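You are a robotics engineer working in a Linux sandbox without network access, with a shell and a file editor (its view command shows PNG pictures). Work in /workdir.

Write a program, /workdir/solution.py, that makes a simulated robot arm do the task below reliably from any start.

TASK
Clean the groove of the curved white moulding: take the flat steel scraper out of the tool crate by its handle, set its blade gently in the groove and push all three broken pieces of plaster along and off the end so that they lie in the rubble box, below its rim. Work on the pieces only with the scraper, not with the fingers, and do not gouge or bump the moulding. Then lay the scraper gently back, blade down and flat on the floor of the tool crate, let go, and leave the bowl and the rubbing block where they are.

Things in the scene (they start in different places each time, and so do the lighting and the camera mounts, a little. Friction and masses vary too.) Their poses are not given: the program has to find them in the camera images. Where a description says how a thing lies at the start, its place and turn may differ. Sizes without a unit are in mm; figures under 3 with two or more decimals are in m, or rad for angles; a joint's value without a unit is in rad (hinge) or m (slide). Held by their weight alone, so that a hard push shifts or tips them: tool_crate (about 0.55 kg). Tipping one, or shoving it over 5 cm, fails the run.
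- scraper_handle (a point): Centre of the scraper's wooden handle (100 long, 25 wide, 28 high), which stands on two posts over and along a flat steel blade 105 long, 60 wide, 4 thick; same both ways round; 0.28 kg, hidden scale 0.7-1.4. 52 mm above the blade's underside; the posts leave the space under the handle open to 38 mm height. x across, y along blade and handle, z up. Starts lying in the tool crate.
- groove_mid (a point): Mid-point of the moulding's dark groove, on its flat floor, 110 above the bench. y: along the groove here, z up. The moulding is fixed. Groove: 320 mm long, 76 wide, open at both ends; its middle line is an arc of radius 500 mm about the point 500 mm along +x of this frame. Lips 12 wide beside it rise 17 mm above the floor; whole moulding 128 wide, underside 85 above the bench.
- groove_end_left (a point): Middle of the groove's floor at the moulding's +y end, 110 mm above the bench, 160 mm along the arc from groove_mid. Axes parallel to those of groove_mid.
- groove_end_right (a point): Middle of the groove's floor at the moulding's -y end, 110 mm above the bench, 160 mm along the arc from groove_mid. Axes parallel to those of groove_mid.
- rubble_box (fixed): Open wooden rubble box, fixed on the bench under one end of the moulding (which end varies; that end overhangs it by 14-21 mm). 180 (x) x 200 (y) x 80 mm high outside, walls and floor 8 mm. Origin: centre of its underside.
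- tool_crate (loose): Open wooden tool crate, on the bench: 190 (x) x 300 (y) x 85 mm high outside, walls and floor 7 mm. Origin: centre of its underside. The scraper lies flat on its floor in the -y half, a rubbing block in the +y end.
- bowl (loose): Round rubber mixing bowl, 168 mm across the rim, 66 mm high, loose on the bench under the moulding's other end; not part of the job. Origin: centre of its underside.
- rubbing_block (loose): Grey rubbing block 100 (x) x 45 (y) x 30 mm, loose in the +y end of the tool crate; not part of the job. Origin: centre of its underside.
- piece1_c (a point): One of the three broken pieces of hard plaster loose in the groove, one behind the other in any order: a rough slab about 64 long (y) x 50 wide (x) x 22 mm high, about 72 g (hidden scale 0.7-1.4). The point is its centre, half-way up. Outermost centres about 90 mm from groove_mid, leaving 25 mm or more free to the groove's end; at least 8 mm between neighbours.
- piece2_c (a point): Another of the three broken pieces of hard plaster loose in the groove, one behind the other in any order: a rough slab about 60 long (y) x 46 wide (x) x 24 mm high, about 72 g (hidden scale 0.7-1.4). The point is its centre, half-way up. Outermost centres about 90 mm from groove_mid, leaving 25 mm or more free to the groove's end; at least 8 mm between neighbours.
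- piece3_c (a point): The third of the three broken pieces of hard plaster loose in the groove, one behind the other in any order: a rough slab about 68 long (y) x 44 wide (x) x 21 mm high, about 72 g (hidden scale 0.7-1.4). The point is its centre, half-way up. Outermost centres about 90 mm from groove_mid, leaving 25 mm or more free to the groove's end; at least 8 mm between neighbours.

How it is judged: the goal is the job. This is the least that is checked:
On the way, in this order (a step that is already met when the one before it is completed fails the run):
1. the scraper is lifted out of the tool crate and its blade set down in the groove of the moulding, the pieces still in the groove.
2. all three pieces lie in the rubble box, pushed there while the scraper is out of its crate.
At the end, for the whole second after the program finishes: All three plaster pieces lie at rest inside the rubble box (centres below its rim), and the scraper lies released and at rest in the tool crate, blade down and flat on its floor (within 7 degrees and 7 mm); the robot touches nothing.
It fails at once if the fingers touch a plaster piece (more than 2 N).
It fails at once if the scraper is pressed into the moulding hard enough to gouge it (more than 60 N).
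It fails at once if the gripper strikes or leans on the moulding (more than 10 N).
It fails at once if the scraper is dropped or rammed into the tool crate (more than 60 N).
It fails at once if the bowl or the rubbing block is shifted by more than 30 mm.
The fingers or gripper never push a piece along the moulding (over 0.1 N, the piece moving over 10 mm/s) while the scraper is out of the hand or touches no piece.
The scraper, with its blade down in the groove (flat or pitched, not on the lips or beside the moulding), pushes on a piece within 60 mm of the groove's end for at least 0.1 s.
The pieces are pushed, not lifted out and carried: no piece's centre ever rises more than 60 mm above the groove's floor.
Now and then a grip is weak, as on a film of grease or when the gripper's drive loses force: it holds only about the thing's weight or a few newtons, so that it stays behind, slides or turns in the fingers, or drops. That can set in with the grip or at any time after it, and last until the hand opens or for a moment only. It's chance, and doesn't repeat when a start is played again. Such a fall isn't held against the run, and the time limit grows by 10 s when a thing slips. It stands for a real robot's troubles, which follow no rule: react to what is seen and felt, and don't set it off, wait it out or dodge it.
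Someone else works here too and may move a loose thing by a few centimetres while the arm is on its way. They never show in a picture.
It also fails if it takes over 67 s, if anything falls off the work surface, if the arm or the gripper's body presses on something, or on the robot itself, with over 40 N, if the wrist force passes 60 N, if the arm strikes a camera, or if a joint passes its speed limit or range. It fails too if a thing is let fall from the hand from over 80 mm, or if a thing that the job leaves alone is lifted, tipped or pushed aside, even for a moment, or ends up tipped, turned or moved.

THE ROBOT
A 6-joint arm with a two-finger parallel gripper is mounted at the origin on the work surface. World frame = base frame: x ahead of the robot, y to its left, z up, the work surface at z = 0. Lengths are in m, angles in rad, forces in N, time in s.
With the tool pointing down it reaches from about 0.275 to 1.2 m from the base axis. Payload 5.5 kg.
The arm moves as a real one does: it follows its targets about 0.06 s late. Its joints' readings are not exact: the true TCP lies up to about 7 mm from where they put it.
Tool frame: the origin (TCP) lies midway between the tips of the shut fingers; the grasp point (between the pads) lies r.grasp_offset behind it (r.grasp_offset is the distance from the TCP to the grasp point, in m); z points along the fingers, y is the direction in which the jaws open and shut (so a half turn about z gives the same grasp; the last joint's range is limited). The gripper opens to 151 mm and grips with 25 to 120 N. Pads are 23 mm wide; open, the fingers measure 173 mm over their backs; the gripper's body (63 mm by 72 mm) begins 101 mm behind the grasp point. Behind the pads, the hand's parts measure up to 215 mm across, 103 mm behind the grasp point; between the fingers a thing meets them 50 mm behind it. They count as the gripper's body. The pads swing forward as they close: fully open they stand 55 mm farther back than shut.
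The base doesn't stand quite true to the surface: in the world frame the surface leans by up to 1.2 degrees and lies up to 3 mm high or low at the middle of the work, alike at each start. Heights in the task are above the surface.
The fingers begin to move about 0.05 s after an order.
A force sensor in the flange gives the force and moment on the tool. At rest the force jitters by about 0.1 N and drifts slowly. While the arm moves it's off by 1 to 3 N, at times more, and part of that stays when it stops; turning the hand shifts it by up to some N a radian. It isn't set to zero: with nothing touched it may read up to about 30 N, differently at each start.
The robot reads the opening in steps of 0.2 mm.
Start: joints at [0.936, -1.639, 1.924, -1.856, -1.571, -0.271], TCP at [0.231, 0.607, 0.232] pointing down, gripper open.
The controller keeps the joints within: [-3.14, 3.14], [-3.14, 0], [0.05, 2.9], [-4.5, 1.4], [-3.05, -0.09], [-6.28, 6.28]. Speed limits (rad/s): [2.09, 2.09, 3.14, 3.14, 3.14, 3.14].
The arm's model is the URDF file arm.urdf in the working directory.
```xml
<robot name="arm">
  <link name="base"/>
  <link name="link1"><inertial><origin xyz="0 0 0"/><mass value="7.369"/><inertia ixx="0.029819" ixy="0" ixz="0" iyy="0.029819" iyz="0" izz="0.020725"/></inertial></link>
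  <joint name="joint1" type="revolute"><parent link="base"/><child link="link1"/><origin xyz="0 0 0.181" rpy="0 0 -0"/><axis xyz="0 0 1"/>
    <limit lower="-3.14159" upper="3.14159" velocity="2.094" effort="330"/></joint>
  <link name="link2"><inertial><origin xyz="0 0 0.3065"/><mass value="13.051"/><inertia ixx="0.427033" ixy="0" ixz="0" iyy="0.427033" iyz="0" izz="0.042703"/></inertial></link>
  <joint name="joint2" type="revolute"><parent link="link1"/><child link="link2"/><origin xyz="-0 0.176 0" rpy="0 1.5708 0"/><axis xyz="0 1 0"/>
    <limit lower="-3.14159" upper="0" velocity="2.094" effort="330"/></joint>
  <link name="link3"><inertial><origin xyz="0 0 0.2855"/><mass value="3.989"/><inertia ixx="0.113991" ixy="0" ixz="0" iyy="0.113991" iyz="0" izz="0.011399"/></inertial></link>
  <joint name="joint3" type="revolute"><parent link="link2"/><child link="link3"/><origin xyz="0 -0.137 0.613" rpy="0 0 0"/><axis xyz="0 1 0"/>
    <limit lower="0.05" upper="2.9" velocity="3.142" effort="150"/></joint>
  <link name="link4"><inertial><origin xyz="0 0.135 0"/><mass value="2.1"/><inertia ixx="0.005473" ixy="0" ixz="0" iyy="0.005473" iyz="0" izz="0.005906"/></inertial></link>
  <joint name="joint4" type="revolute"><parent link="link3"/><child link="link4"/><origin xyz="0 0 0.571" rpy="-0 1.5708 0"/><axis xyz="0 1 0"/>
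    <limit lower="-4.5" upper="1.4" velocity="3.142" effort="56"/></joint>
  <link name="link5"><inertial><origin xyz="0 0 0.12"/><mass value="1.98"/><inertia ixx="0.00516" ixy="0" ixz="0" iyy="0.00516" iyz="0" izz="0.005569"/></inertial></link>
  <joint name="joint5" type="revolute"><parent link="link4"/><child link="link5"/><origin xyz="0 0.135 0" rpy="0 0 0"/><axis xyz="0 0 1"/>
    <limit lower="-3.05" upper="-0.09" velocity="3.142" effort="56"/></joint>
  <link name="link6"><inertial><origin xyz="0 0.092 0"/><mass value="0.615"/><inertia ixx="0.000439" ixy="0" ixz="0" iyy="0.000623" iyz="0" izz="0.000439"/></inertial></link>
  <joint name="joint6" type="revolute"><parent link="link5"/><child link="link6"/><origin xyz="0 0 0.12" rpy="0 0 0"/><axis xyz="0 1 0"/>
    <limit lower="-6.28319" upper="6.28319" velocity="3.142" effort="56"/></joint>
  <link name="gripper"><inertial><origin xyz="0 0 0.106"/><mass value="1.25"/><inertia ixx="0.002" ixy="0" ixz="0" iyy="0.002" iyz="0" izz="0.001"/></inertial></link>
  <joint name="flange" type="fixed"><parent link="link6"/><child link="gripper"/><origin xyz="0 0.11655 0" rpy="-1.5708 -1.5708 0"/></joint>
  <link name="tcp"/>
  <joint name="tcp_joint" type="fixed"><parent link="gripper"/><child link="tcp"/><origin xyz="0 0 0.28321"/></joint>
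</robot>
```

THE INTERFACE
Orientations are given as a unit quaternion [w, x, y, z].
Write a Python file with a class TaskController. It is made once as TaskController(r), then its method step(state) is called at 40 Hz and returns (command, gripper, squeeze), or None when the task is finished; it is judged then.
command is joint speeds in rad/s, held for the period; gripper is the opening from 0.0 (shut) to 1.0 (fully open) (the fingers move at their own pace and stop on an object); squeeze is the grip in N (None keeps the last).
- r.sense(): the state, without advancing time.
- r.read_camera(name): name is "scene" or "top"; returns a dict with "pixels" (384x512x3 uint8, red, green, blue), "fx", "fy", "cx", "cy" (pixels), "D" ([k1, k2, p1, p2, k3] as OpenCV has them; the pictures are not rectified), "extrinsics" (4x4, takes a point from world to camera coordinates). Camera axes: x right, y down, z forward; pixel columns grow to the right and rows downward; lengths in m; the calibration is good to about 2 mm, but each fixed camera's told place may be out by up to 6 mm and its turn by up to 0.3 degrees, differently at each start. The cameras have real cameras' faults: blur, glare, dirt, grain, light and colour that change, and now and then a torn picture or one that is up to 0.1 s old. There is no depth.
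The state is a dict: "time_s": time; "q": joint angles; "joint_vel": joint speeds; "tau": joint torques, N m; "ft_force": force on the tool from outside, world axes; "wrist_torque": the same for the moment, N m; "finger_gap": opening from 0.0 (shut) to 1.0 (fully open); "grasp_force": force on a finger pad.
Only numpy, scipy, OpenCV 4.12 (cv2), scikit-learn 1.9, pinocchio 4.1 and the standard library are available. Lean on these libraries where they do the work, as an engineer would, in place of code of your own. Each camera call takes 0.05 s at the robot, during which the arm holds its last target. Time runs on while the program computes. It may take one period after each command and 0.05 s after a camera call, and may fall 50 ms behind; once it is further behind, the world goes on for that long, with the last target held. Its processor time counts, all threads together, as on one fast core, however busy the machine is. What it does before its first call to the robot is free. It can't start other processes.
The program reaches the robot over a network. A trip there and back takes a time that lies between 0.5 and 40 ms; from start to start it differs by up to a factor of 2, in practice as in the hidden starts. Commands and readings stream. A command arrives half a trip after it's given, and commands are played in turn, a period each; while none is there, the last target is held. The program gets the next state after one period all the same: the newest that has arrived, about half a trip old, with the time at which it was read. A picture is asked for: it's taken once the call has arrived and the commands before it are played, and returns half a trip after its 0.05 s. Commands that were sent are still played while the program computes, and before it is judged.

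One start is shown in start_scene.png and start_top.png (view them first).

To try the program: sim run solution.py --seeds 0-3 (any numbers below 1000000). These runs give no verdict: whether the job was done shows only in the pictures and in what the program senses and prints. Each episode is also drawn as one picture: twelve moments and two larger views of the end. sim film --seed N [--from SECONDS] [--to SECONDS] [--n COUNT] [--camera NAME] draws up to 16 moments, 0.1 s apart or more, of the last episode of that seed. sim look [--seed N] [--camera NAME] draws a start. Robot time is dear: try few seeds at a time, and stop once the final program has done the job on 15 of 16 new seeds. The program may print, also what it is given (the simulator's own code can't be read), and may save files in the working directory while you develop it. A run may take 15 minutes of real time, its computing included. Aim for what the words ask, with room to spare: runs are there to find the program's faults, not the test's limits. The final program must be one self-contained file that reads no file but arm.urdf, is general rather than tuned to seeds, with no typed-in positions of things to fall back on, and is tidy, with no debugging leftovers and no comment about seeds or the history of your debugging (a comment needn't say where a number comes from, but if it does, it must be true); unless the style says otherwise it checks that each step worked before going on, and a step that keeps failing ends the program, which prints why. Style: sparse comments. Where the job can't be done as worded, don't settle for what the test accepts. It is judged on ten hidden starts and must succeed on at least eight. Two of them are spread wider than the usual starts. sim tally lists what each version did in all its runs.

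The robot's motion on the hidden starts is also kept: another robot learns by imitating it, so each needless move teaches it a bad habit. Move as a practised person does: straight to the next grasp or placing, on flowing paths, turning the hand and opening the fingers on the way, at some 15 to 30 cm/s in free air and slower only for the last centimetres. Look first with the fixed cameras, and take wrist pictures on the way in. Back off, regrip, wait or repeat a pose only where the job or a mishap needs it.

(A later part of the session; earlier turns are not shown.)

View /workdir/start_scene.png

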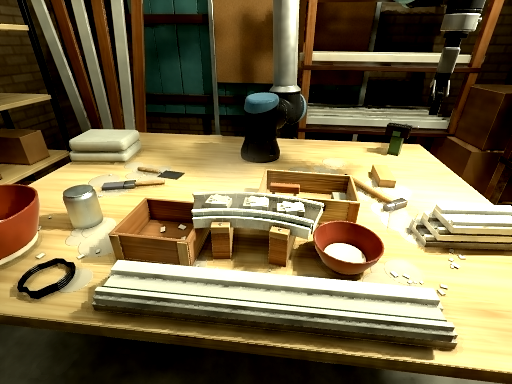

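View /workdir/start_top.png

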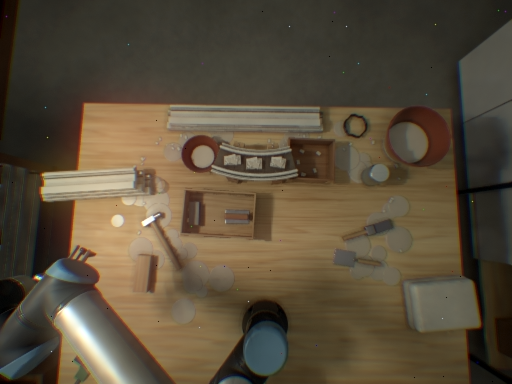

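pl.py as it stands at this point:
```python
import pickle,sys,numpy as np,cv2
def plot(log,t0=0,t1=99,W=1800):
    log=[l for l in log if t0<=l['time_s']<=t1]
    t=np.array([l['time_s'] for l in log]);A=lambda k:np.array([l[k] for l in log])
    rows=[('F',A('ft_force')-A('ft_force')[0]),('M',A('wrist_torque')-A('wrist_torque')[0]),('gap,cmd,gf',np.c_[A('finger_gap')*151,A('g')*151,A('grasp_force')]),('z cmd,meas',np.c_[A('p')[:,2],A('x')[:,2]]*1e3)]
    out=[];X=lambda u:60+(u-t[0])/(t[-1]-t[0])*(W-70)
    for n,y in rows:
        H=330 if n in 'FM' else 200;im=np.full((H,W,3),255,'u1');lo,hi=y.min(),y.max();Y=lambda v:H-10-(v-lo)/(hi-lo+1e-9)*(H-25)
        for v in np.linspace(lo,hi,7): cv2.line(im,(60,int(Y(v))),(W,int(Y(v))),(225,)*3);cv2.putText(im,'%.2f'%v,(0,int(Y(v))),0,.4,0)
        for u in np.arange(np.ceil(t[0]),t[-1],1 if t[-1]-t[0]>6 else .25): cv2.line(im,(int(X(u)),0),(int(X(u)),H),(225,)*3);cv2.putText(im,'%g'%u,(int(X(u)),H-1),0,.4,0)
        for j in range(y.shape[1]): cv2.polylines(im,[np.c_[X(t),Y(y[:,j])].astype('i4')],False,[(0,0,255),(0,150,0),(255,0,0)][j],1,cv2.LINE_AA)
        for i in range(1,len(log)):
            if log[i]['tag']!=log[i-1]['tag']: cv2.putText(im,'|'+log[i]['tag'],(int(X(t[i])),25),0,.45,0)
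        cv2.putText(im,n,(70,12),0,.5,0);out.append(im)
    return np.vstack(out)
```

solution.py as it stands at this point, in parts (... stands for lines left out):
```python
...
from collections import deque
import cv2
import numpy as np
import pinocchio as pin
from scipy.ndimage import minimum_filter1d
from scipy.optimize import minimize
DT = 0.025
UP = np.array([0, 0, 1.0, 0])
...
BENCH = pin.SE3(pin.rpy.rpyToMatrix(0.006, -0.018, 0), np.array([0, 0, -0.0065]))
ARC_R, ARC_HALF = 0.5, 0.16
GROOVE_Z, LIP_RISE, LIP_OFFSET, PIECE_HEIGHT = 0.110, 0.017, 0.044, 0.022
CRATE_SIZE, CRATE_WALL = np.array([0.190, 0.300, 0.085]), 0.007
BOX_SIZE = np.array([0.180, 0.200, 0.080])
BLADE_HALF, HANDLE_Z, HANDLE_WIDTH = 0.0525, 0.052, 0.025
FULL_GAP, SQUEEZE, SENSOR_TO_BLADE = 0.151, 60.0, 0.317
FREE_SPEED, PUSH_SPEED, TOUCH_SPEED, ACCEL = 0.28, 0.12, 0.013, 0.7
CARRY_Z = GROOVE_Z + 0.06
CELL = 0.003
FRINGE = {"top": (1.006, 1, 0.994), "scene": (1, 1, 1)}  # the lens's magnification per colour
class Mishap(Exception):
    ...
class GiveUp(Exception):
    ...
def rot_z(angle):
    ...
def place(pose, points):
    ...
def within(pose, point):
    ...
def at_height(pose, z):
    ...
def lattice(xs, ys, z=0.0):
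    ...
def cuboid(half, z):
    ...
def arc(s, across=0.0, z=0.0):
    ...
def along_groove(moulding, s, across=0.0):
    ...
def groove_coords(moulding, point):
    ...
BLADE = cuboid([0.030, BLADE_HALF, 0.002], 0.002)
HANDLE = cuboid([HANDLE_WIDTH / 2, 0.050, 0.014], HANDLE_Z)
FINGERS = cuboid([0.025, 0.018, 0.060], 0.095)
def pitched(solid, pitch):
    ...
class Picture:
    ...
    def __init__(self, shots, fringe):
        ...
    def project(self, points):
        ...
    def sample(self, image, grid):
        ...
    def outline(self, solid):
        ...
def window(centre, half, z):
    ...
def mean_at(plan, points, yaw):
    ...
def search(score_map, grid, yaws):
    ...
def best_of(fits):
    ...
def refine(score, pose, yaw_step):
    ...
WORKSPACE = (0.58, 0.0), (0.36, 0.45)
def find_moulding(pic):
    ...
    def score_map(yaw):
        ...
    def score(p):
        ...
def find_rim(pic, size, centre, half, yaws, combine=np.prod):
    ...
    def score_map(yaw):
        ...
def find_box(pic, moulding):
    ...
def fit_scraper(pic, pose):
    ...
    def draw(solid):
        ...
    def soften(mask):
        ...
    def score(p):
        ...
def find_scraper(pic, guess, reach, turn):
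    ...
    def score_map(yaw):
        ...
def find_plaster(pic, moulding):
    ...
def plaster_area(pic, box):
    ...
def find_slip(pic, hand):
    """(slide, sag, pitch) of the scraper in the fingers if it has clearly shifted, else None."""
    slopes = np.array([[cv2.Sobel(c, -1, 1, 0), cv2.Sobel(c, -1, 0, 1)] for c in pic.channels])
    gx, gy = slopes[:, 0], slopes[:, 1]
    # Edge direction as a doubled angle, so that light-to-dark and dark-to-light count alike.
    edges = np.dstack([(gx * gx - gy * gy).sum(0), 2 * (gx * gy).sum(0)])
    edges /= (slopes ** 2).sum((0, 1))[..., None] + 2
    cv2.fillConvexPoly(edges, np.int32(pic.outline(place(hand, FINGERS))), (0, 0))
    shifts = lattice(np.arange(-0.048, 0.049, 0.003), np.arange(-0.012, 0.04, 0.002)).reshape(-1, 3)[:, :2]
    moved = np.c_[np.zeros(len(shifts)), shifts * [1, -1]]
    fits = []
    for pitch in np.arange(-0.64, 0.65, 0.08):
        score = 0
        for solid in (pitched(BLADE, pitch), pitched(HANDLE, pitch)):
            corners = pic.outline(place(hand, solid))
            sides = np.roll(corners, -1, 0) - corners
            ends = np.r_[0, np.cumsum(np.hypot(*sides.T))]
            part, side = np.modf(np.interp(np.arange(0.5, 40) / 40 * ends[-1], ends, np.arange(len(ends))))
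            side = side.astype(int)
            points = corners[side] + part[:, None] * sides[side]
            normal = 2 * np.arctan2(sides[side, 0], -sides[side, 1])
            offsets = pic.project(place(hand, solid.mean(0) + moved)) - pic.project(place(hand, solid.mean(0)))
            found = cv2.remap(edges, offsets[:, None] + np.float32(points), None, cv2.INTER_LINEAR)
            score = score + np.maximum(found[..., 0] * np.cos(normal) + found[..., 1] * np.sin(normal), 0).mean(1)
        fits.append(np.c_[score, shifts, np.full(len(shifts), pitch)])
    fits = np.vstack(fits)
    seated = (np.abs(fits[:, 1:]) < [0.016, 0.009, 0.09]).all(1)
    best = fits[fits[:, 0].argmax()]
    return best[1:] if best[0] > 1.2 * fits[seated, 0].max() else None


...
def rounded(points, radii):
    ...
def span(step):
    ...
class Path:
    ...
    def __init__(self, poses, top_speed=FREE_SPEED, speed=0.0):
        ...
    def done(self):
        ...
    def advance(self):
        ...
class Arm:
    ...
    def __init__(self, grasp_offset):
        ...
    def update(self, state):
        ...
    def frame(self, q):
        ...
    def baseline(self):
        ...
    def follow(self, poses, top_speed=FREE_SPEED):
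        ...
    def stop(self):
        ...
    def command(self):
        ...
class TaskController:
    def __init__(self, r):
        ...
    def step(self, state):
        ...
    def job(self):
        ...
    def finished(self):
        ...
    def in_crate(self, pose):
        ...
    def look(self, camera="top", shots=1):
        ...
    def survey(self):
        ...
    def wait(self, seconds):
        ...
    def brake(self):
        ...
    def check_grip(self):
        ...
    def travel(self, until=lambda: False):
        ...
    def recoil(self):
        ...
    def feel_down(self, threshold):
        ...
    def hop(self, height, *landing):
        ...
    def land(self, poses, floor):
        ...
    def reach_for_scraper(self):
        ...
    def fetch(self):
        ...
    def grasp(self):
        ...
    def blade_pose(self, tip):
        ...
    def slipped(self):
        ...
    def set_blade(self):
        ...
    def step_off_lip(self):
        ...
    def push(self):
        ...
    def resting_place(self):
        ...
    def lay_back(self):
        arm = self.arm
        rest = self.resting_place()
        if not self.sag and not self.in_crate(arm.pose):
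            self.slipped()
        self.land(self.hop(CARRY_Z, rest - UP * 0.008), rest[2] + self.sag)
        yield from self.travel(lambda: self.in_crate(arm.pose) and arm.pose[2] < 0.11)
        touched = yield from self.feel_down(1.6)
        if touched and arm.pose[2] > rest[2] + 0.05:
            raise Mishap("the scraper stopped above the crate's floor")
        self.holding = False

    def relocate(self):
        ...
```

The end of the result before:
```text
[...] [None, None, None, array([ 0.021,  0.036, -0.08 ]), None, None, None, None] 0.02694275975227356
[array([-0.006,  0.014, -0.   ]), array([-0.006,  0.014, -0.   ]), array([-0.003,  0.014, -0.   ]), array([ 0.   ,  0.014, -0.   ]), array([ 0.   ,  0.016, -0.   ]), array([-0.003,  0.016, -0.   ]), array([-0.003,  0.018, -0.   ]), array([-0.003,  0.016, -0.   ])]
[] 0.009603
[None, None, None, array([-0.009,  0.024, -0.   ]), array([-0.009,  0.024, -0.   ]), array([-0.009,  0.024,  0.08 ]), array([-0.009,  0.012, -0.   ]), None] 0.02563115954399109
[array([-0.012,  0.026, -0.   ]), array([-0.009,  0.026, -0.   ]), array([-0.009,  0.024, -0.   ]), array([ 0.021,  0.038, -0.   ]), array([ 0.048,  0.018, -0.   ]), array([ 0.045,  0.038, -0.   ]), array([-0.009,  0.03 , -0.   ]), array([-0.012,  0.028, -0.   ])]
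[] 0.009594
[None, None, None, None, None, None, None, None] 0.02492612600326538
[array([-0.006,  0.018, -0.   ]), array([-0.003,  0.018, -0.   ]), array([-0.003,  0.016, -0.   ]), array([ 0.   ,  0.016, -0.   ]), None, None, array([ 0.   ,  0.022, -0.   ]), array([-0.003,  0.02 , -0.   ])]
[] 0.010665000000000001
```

```bash
cd /workdir; python3 - <<'E'
s=open('solution.py').read()
s=s.replace("[0.016, 0.009, 0.09]","[0.020, 0.015, 0.09]")
s=s.replace("""        if not self.sag and not self.in_crate(arm.pose):
            self.slipped()
        self.land(self.hop(CARRY_Z, rest - UP * 0.008), rest[2] + self.sag)
""","""        self.land(self.hop(CARRY_Z, rest - UP * 0.008), rest[2] + self.sag)
        yield from self.travel(lambda: span(at_height(arm.pose - rest, 0)) < 0.012)
        if self.slipped():
            self.land(self.hop(CARRY_Z, rest - UP * 0.008), rest[2] + self.sag)
""").replace("self.in_crate(arm.pose) and arm.pose[2] < 0.11","arm.pose[2] < 0.11")
open('solution.py','w').write(s)
E
cat solution.py wrap.txt > dev.py; sim run dev.py --seeds 3-8
python3 -c "
from pl import *;import glob
R=[pickle.load(open(f,'rb')) for f in sorted(glob.glob('data/r*.pkl'))]
cv2.imwrite('z.png',np.vstack([plot(r[0],0) for r in R[:2]]))"
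```

View /workdir/z.png

```text
seed 3: ran (17.3 s, 0.82 s of it while the program computed)
  peaks (forces smoothed over 0.04 s; joint_speed as a share of its limit): {'wrist_N': 11.24, 'joint_speed': 0.37}
  printed:
    Done: the groove is clear and the scraper is back in its crate.
    /workdir/data/r1799188653158.pkl fetch@0.0 z196.6 set_blade@5.0 z7.4 push@8.3 z109.7 lay_back@11.1 z111.5 relocate@14.2 z7.7 @15.8 z110.0 camerr [0. 0. 0. 0.]
seed 4: ran (17.02 s, 0.78 s of it while the program computed)
  peaks (forces smoothed over 0.04 s; joint_speed as a share of its limit): {'wrist_N': 12.4, 'joint_speed': 0.35}
  printed:
    Done: the groove is clear and the scraper is back in its crate.
    /workdir/data/r1799188652202.pkl fetch@0.0 z196.6 set_blade@4.8 z7.4 push@8.0 z109.9 lay_back@10.9 z111.5 relocate@14.0 z7.6 @15.6 z110.0 camerr [ 2.3 -0.4  0.   0. ]
seed 5: ran (17.17 s, 0.86 s of it while the program computed)
  peaks (forces smoothed over 0.04 s; joint_speed as a share of its limit): {'wrist_N': 10.54, 'joint_speed': 0.36}
  printed:
    Done: the groove is clear and the scraper is back in its crate.
    /workdir/data/r1799188651968.pkl fetch@0.0 z196.6 set_blade@4.8 z7.4 push@8.1 z109.8 lay_back@11.0 z111.3 relocate@14.1 z7.6 @15.7 z110.0 camerr [0. 0. 0. 0.]
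seed 6: ran (17.51 s, 0.79 s of it while the program computed)
  peaks (forces smoothed over 0.04 s; joint_speed as a share of its limit): {'wrist_N': 10.54, 'joint_speed': 0.38}
  printed:
    Done: the groove is clear and the scraper is back in its crate.
    /workdir/data/r1799188652201.pkl fetch@0.0 z196.6 set_blade@5.2 z7.4 push@8.4 z109.8 lay_back@11.3 z111.3 relocate@14.4 z7.5 @16.0 z110.0 camerr [-2.3 -0.1  0.   0. ]
seed 7: ran (16.85 s, 0.76 s of it while the program computed)
  peaks (forces smoothed over 0.04 s; joint_speed as a share of its limit): {'wrist_N': 12.66, 'joint_speed': 0.34}
  printed:
    Done: the groove is clear and the scraper is back in its crate.
    /workdir/data/r1799188665790.pkl fetch@0.0 z196.6 set_blade@4.5 z7.4 push@7.7 z111.0 lay_back@10.6 z110.3 relocate@13.8 z7.6 @15.3 z110.0 camerr [0. 0. 0. 0.]
seed 8: ran (16.97 s, 0.76 s of it while the program computed)
  peaks (forces smoothed over 0.04 s; joint_speed as a share of its limit): {'wrist_N': 14.09, 'joint_speed': 0.34}
  printed:
    Done: the groove is clear and the scraper is back in its crate.
    /workdir/data/r1799188665515.pkl fetch@0.0 z196.6 set_blade@4.6 z7.4 push@8.0 z109.8 lay_back@10.9 z111.4 relocate@13.9 z7.5 @15.5 z110.0 camerr [0. 0. 0. 0.]
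seed 3 drawn, picture: /workdir/pics/film_33_3.png
seed 4 drawn, picture: /workdir/pics/film_33_4.png
seed 5 drawn, picture: /workdir/pics/film_33_5.png
seed 6 drawn, picture: /workdir/pics/film_33_6.png
seed 7 drawn, picture: /workdir/pics/film_33_7.png
seed 8 drawn, picture: /workdir/pics/film_33_8.png
6 run
```

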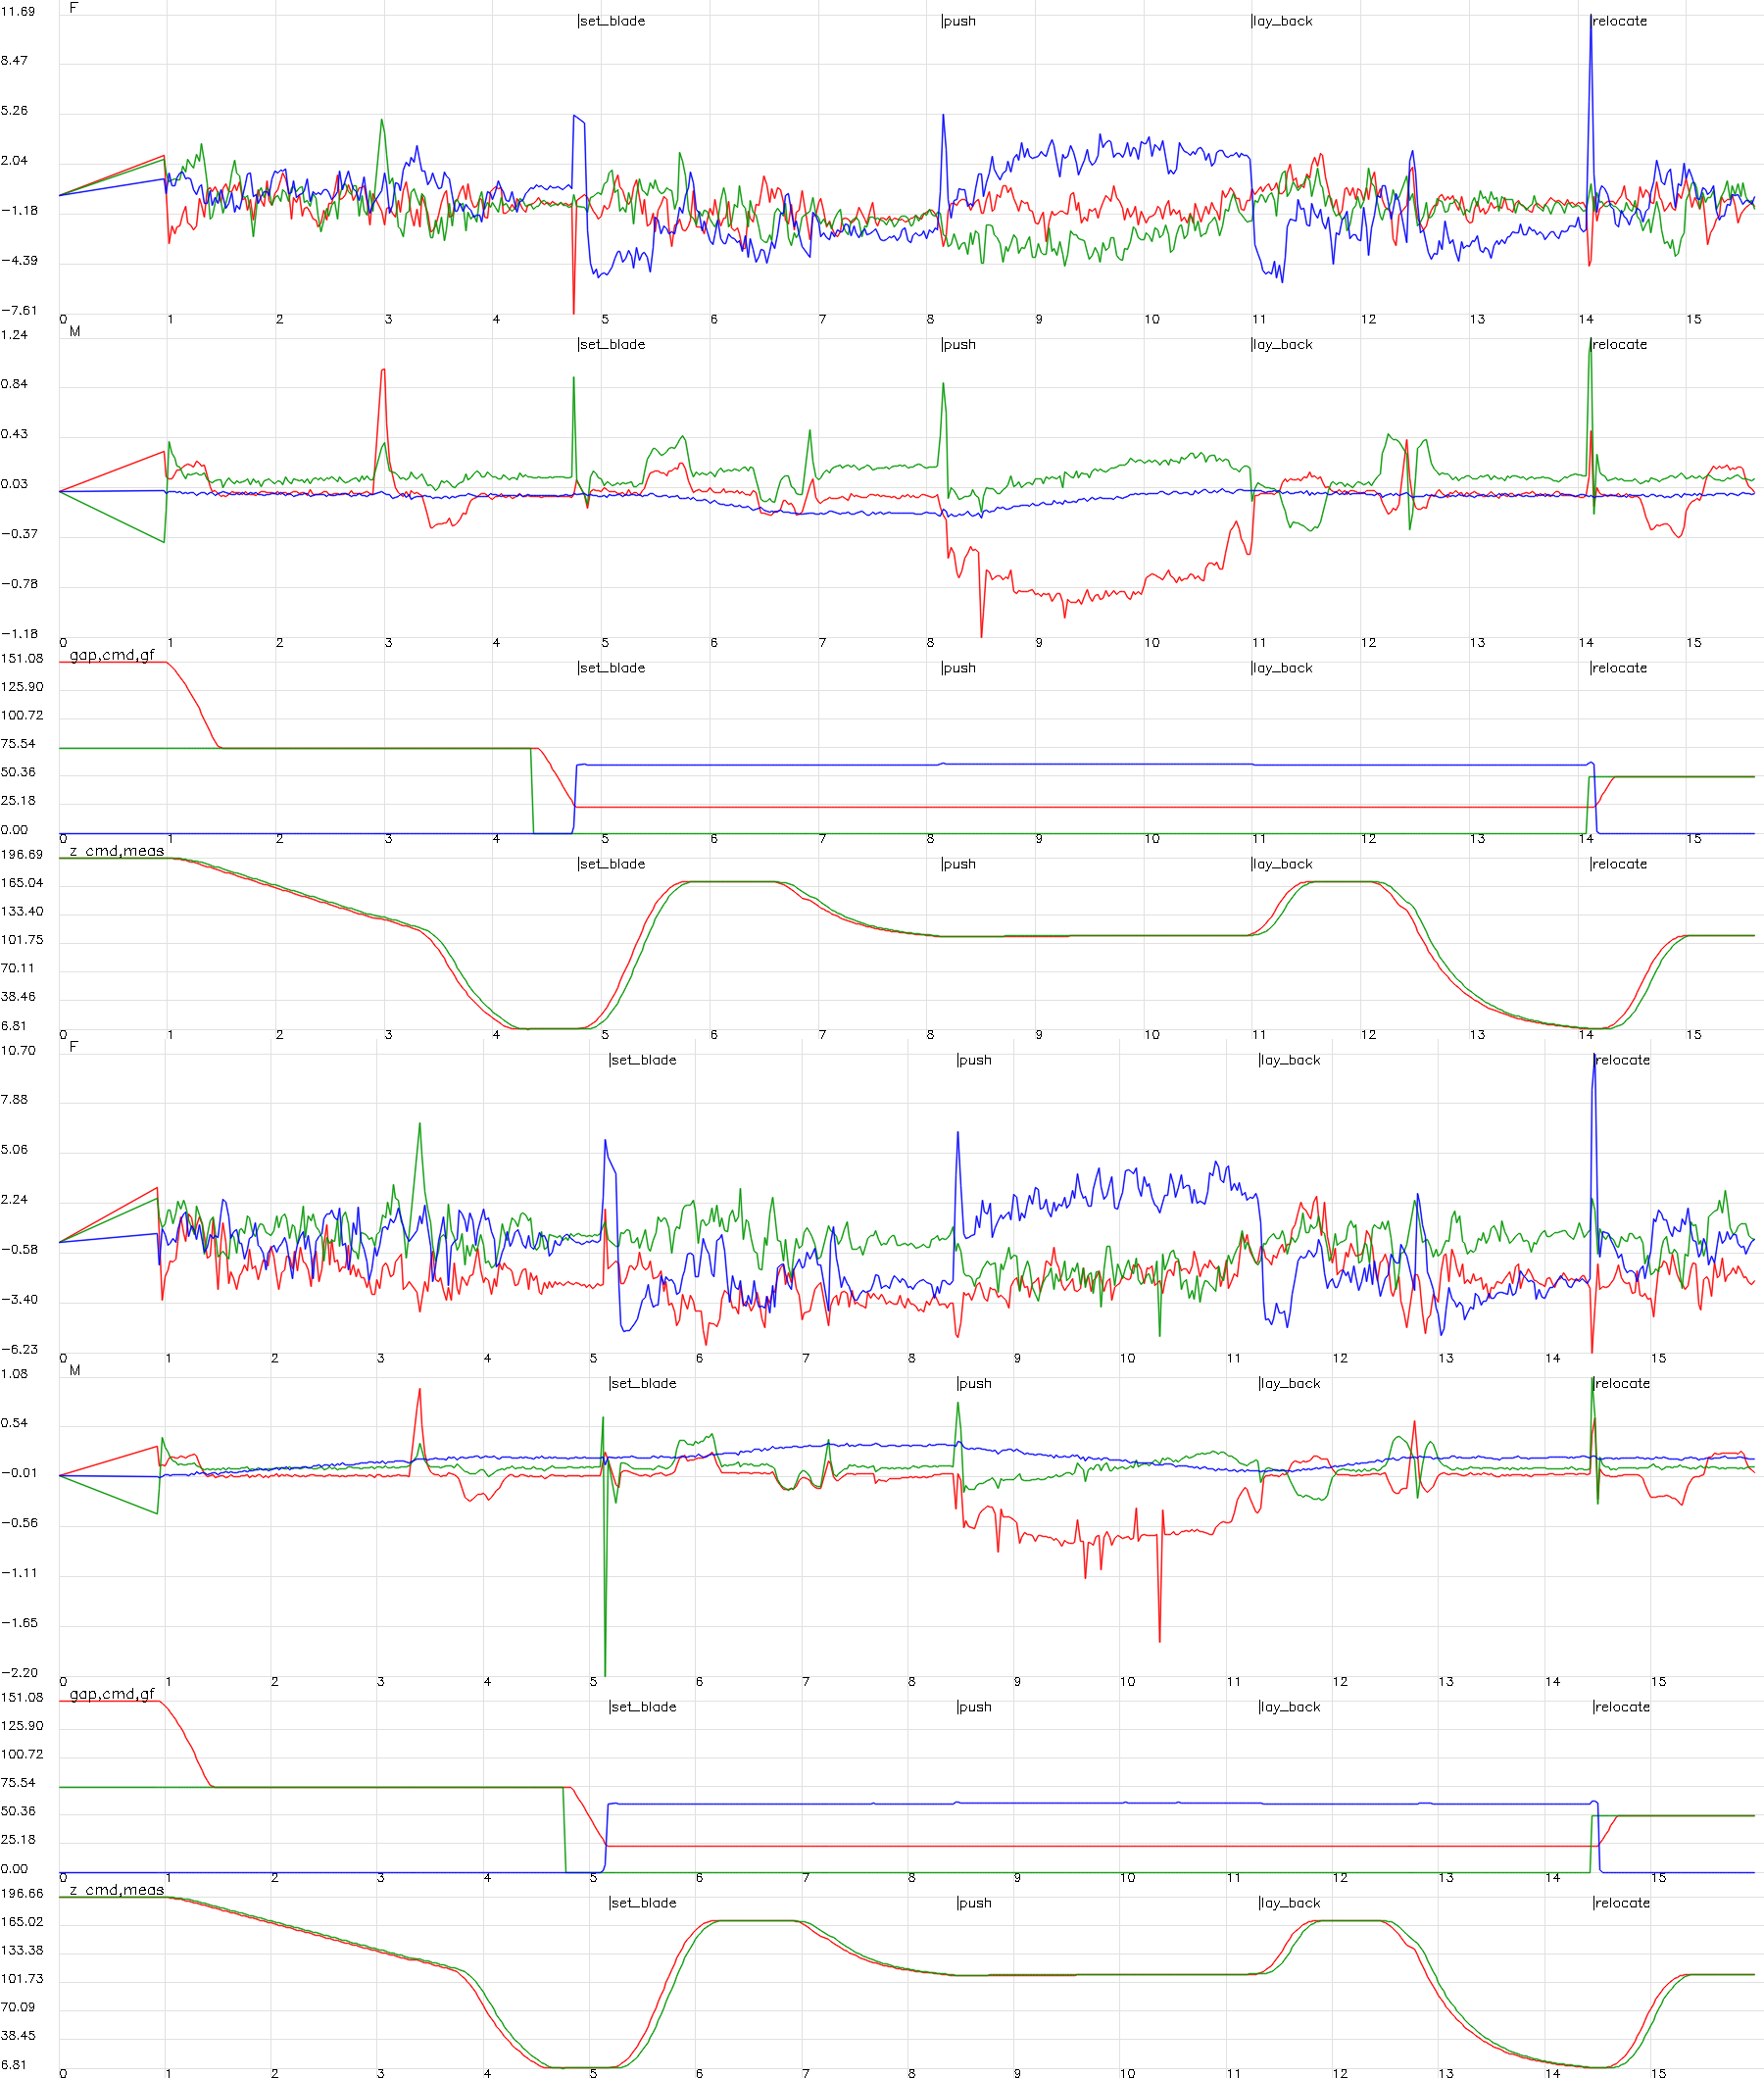

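```bash
cd /workdir; cat > ends.py <<'E'
import cv2,numpy as np,sys,glob,os
o=[]
for s in range(int(sys.argv[1]),int(sys.argv[2])+1):
    f=max(glob.glob(f'pics/film_*_{s}.png'),key=os.path.getmtime);im=cv2.imread(f)
    a=np.hstack([im[810:980,170:450],im[850:1020,670:1100]]);a=cv2.resize(a,None,fx=1.4,fy=1.4,interpolation=cv2.INTER_CUBIC);cv2.putText(a,str(s),(5,20),0,.7,(0,0,255),2);o.append(a)
o+=[o[0]*0]*(len(o)%2)
cv2.imwrite('z.png',np.vstack([np.hstack(o[i:i+2]) for i in range(0,len(o),2)]))
E
cat > go.sh <<'E'
sim run $1 --seeds $2 | grep -v -e drawn -e printed: | sed 's/(forces.*limit)//; s#/workdir/##'
E
sh go.sh dev.py 9-18; python3 ends.py 3 18
```

View /workdir/z.png

```text
seed 9: ran (17.12 s, 0.81 s of it while the program computed)
  peaks : {'wrist_N': 12.02, 'joint_speed': 0.33}
    Done: the groove is clear and the scraper is back in its crate.
    data/r1799188696500.pkl fetch@0.0 z196.6 set_blade@4.8 z7.4 push@8.2 z109.5 lay_back@11.1 z111.2 relocate@14.1 z7.5 @15.6 z110.0 camerr [-6.3 -0.8  0.   0. ]
seed 10: ran (16.77 s, 0.81 s of it while the program computed)
  peaks : {'wrist_N': 13.56, 'joint_speed': 0.34}
    Done: the groove is clear and the scraper is back in its crate.
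    data/r1799188697196.pkl fetch@0.0 z196.6 set_blade@4.5 z7.4 push@7.8 z111.3 lay_back@10.6 z110.8 relocate@13.7 z7.8 @15.3 z110.0 camerr [2.3 0.2 0.  0. ]
seed 11: ran (17.17 s, 0.79 s of it while the program computed)
  peaks : {'wrist_N': 11.76, 'joint_speed': 0.35}
    Done: the groove is clear and the scraper is back in its crate.
    data/r1799188696750.pkl fetch@0.0 z196.6 set_blade@4.6 z7.4 push@8.3 z109.1 lay_back@11.1 z110.6 relocate@14.1 z7.6 @15.7 z110.0 camerr [6.2 1.1 0.  0. ]
seed 12: ran (17.3 s, 0.81 s of it while the program computed)
  peaks : {'wrist_N': 13.88, 'joint_speed': 0.38}
    Done: the groove is clear and the scraper is back in its crate.
    data/r1799188696097.pkl fetch@0.0 z196.6 set_blade@5.0 z7.4 push@8.4 z111.6 lay_back@11.3 z111.1 relocate@14.2 z7.7 @15.8 z110.0 camerr [0. 0. 0. 0.]
seed 13: ran (20.97 s, 0.83 s of it while the program computed)
  peaks : {'wrist_N': 11.25, 'joint_speed': 0.31}
    Mishap: the scraper slipped out of the fingers.
    Done: the groove is clear and the scraper is back in its crate.
    data/r1799188737430.pkl fetch@0.0 z196.6 set_blade@4.5 z7.4 brake@4.9 z72.6 relocate@5.1 z91.0 fetch@6.5 z110.0 set_blade@8.6 z7.4 push@11.8 z110.8 lay_back@14.8 z110.3 relocate@17.9 z7.5 @19.5 z110.0 camerr [-4.3  0.1  0.   0. ]
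seed 14: ran (28.49 s, 0.8 s of it while the program computed)
  peaks : {'wrist_N': 12.74, 'joint_speed': 0.35}
    Mishap: the blade stopped above the groove's floor.
    Done: the groove is clear and the scraper is back in its crate.
    data/r1799188725584.pkl fetch@0.0 z196.6 set_blade@4.5 z7.4 lay_back@7.5 z122.9 relocate@12.0 z7.4 fetch@13.5 z110.0 set_blade@15.7 z7.4 push@19.4 z109.6 lay_back@22.3 z110.9 relocate@25.4 z7.4 @27.0 z110.0 camerr [0. 0. 0. 0.]
seed 15: ran (17.15 s, 0.81 s of it while the program computed)
  peaks : {'wrist_N': 11.0, 'joint_speed': 0.35}
    Done: the groove is clear and the scraper is back in its crate.
    data/r1799188714268.pkl fetch@0.0 z196.6 set_blade@4.7 z7.4 push@8.0 z109.7 lay_back@10.9 z111.4 relocate@14.1 z7.6 @15.6 z110.0 camerr [0. 0. 0. 0.]
seed 16: ran (16.95 s, 0.83 s of it while the program computed)
  peaks : {'wrist_N': 12.83, 'joint_speed': 0.35}
    Done: the groove is clear and the scraper is back in its crate.
    data/r1799188714489.pkl fetch@0.0 z196.6 set_blade@4.7 z7.4 push@7.9 z111.0 lay_back@10.7 z110.5 relocate@13.9 z7.7 @15.4 z110.0 camerr [4.3 0.8 0.  0. ]
seed 17: ran (17.11 s, 0.74 s of it while the program computed)
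  peaks : {'wrist_N': 13.36, 'joint_speed': 0.36}
    Done: the groove is clear and the scraper is back in its crate.
    data/r1799188731872.pkl fetch@0.0 z196.6 set_blade@4.6 z7.4 push@8.2 z109.3 lay_back@11.1 z110.9 relocate@14.1 z7.6 @15.7 z110.0 camerr [ 8.2 -1.6  0.   0. ]
seed 18: ran (16.91 s, 0.77 s of it while the program computed)
  peaks : {'wrist_N': 11.87, 'joint_speed': 0.33}
    Done: the groove is clear and the scraper is back in its crate.
    data/r1799188730923.pkl fetch@0.0 z196.6 set_blade@4.5 z7.4 push@8.0 z109.3 lay_back@10.8 z110.9 relocate@13.9 z7.4 @15.4 z110.0 camerr [-2.2 -0.5  0.   0. ]
10 run
```

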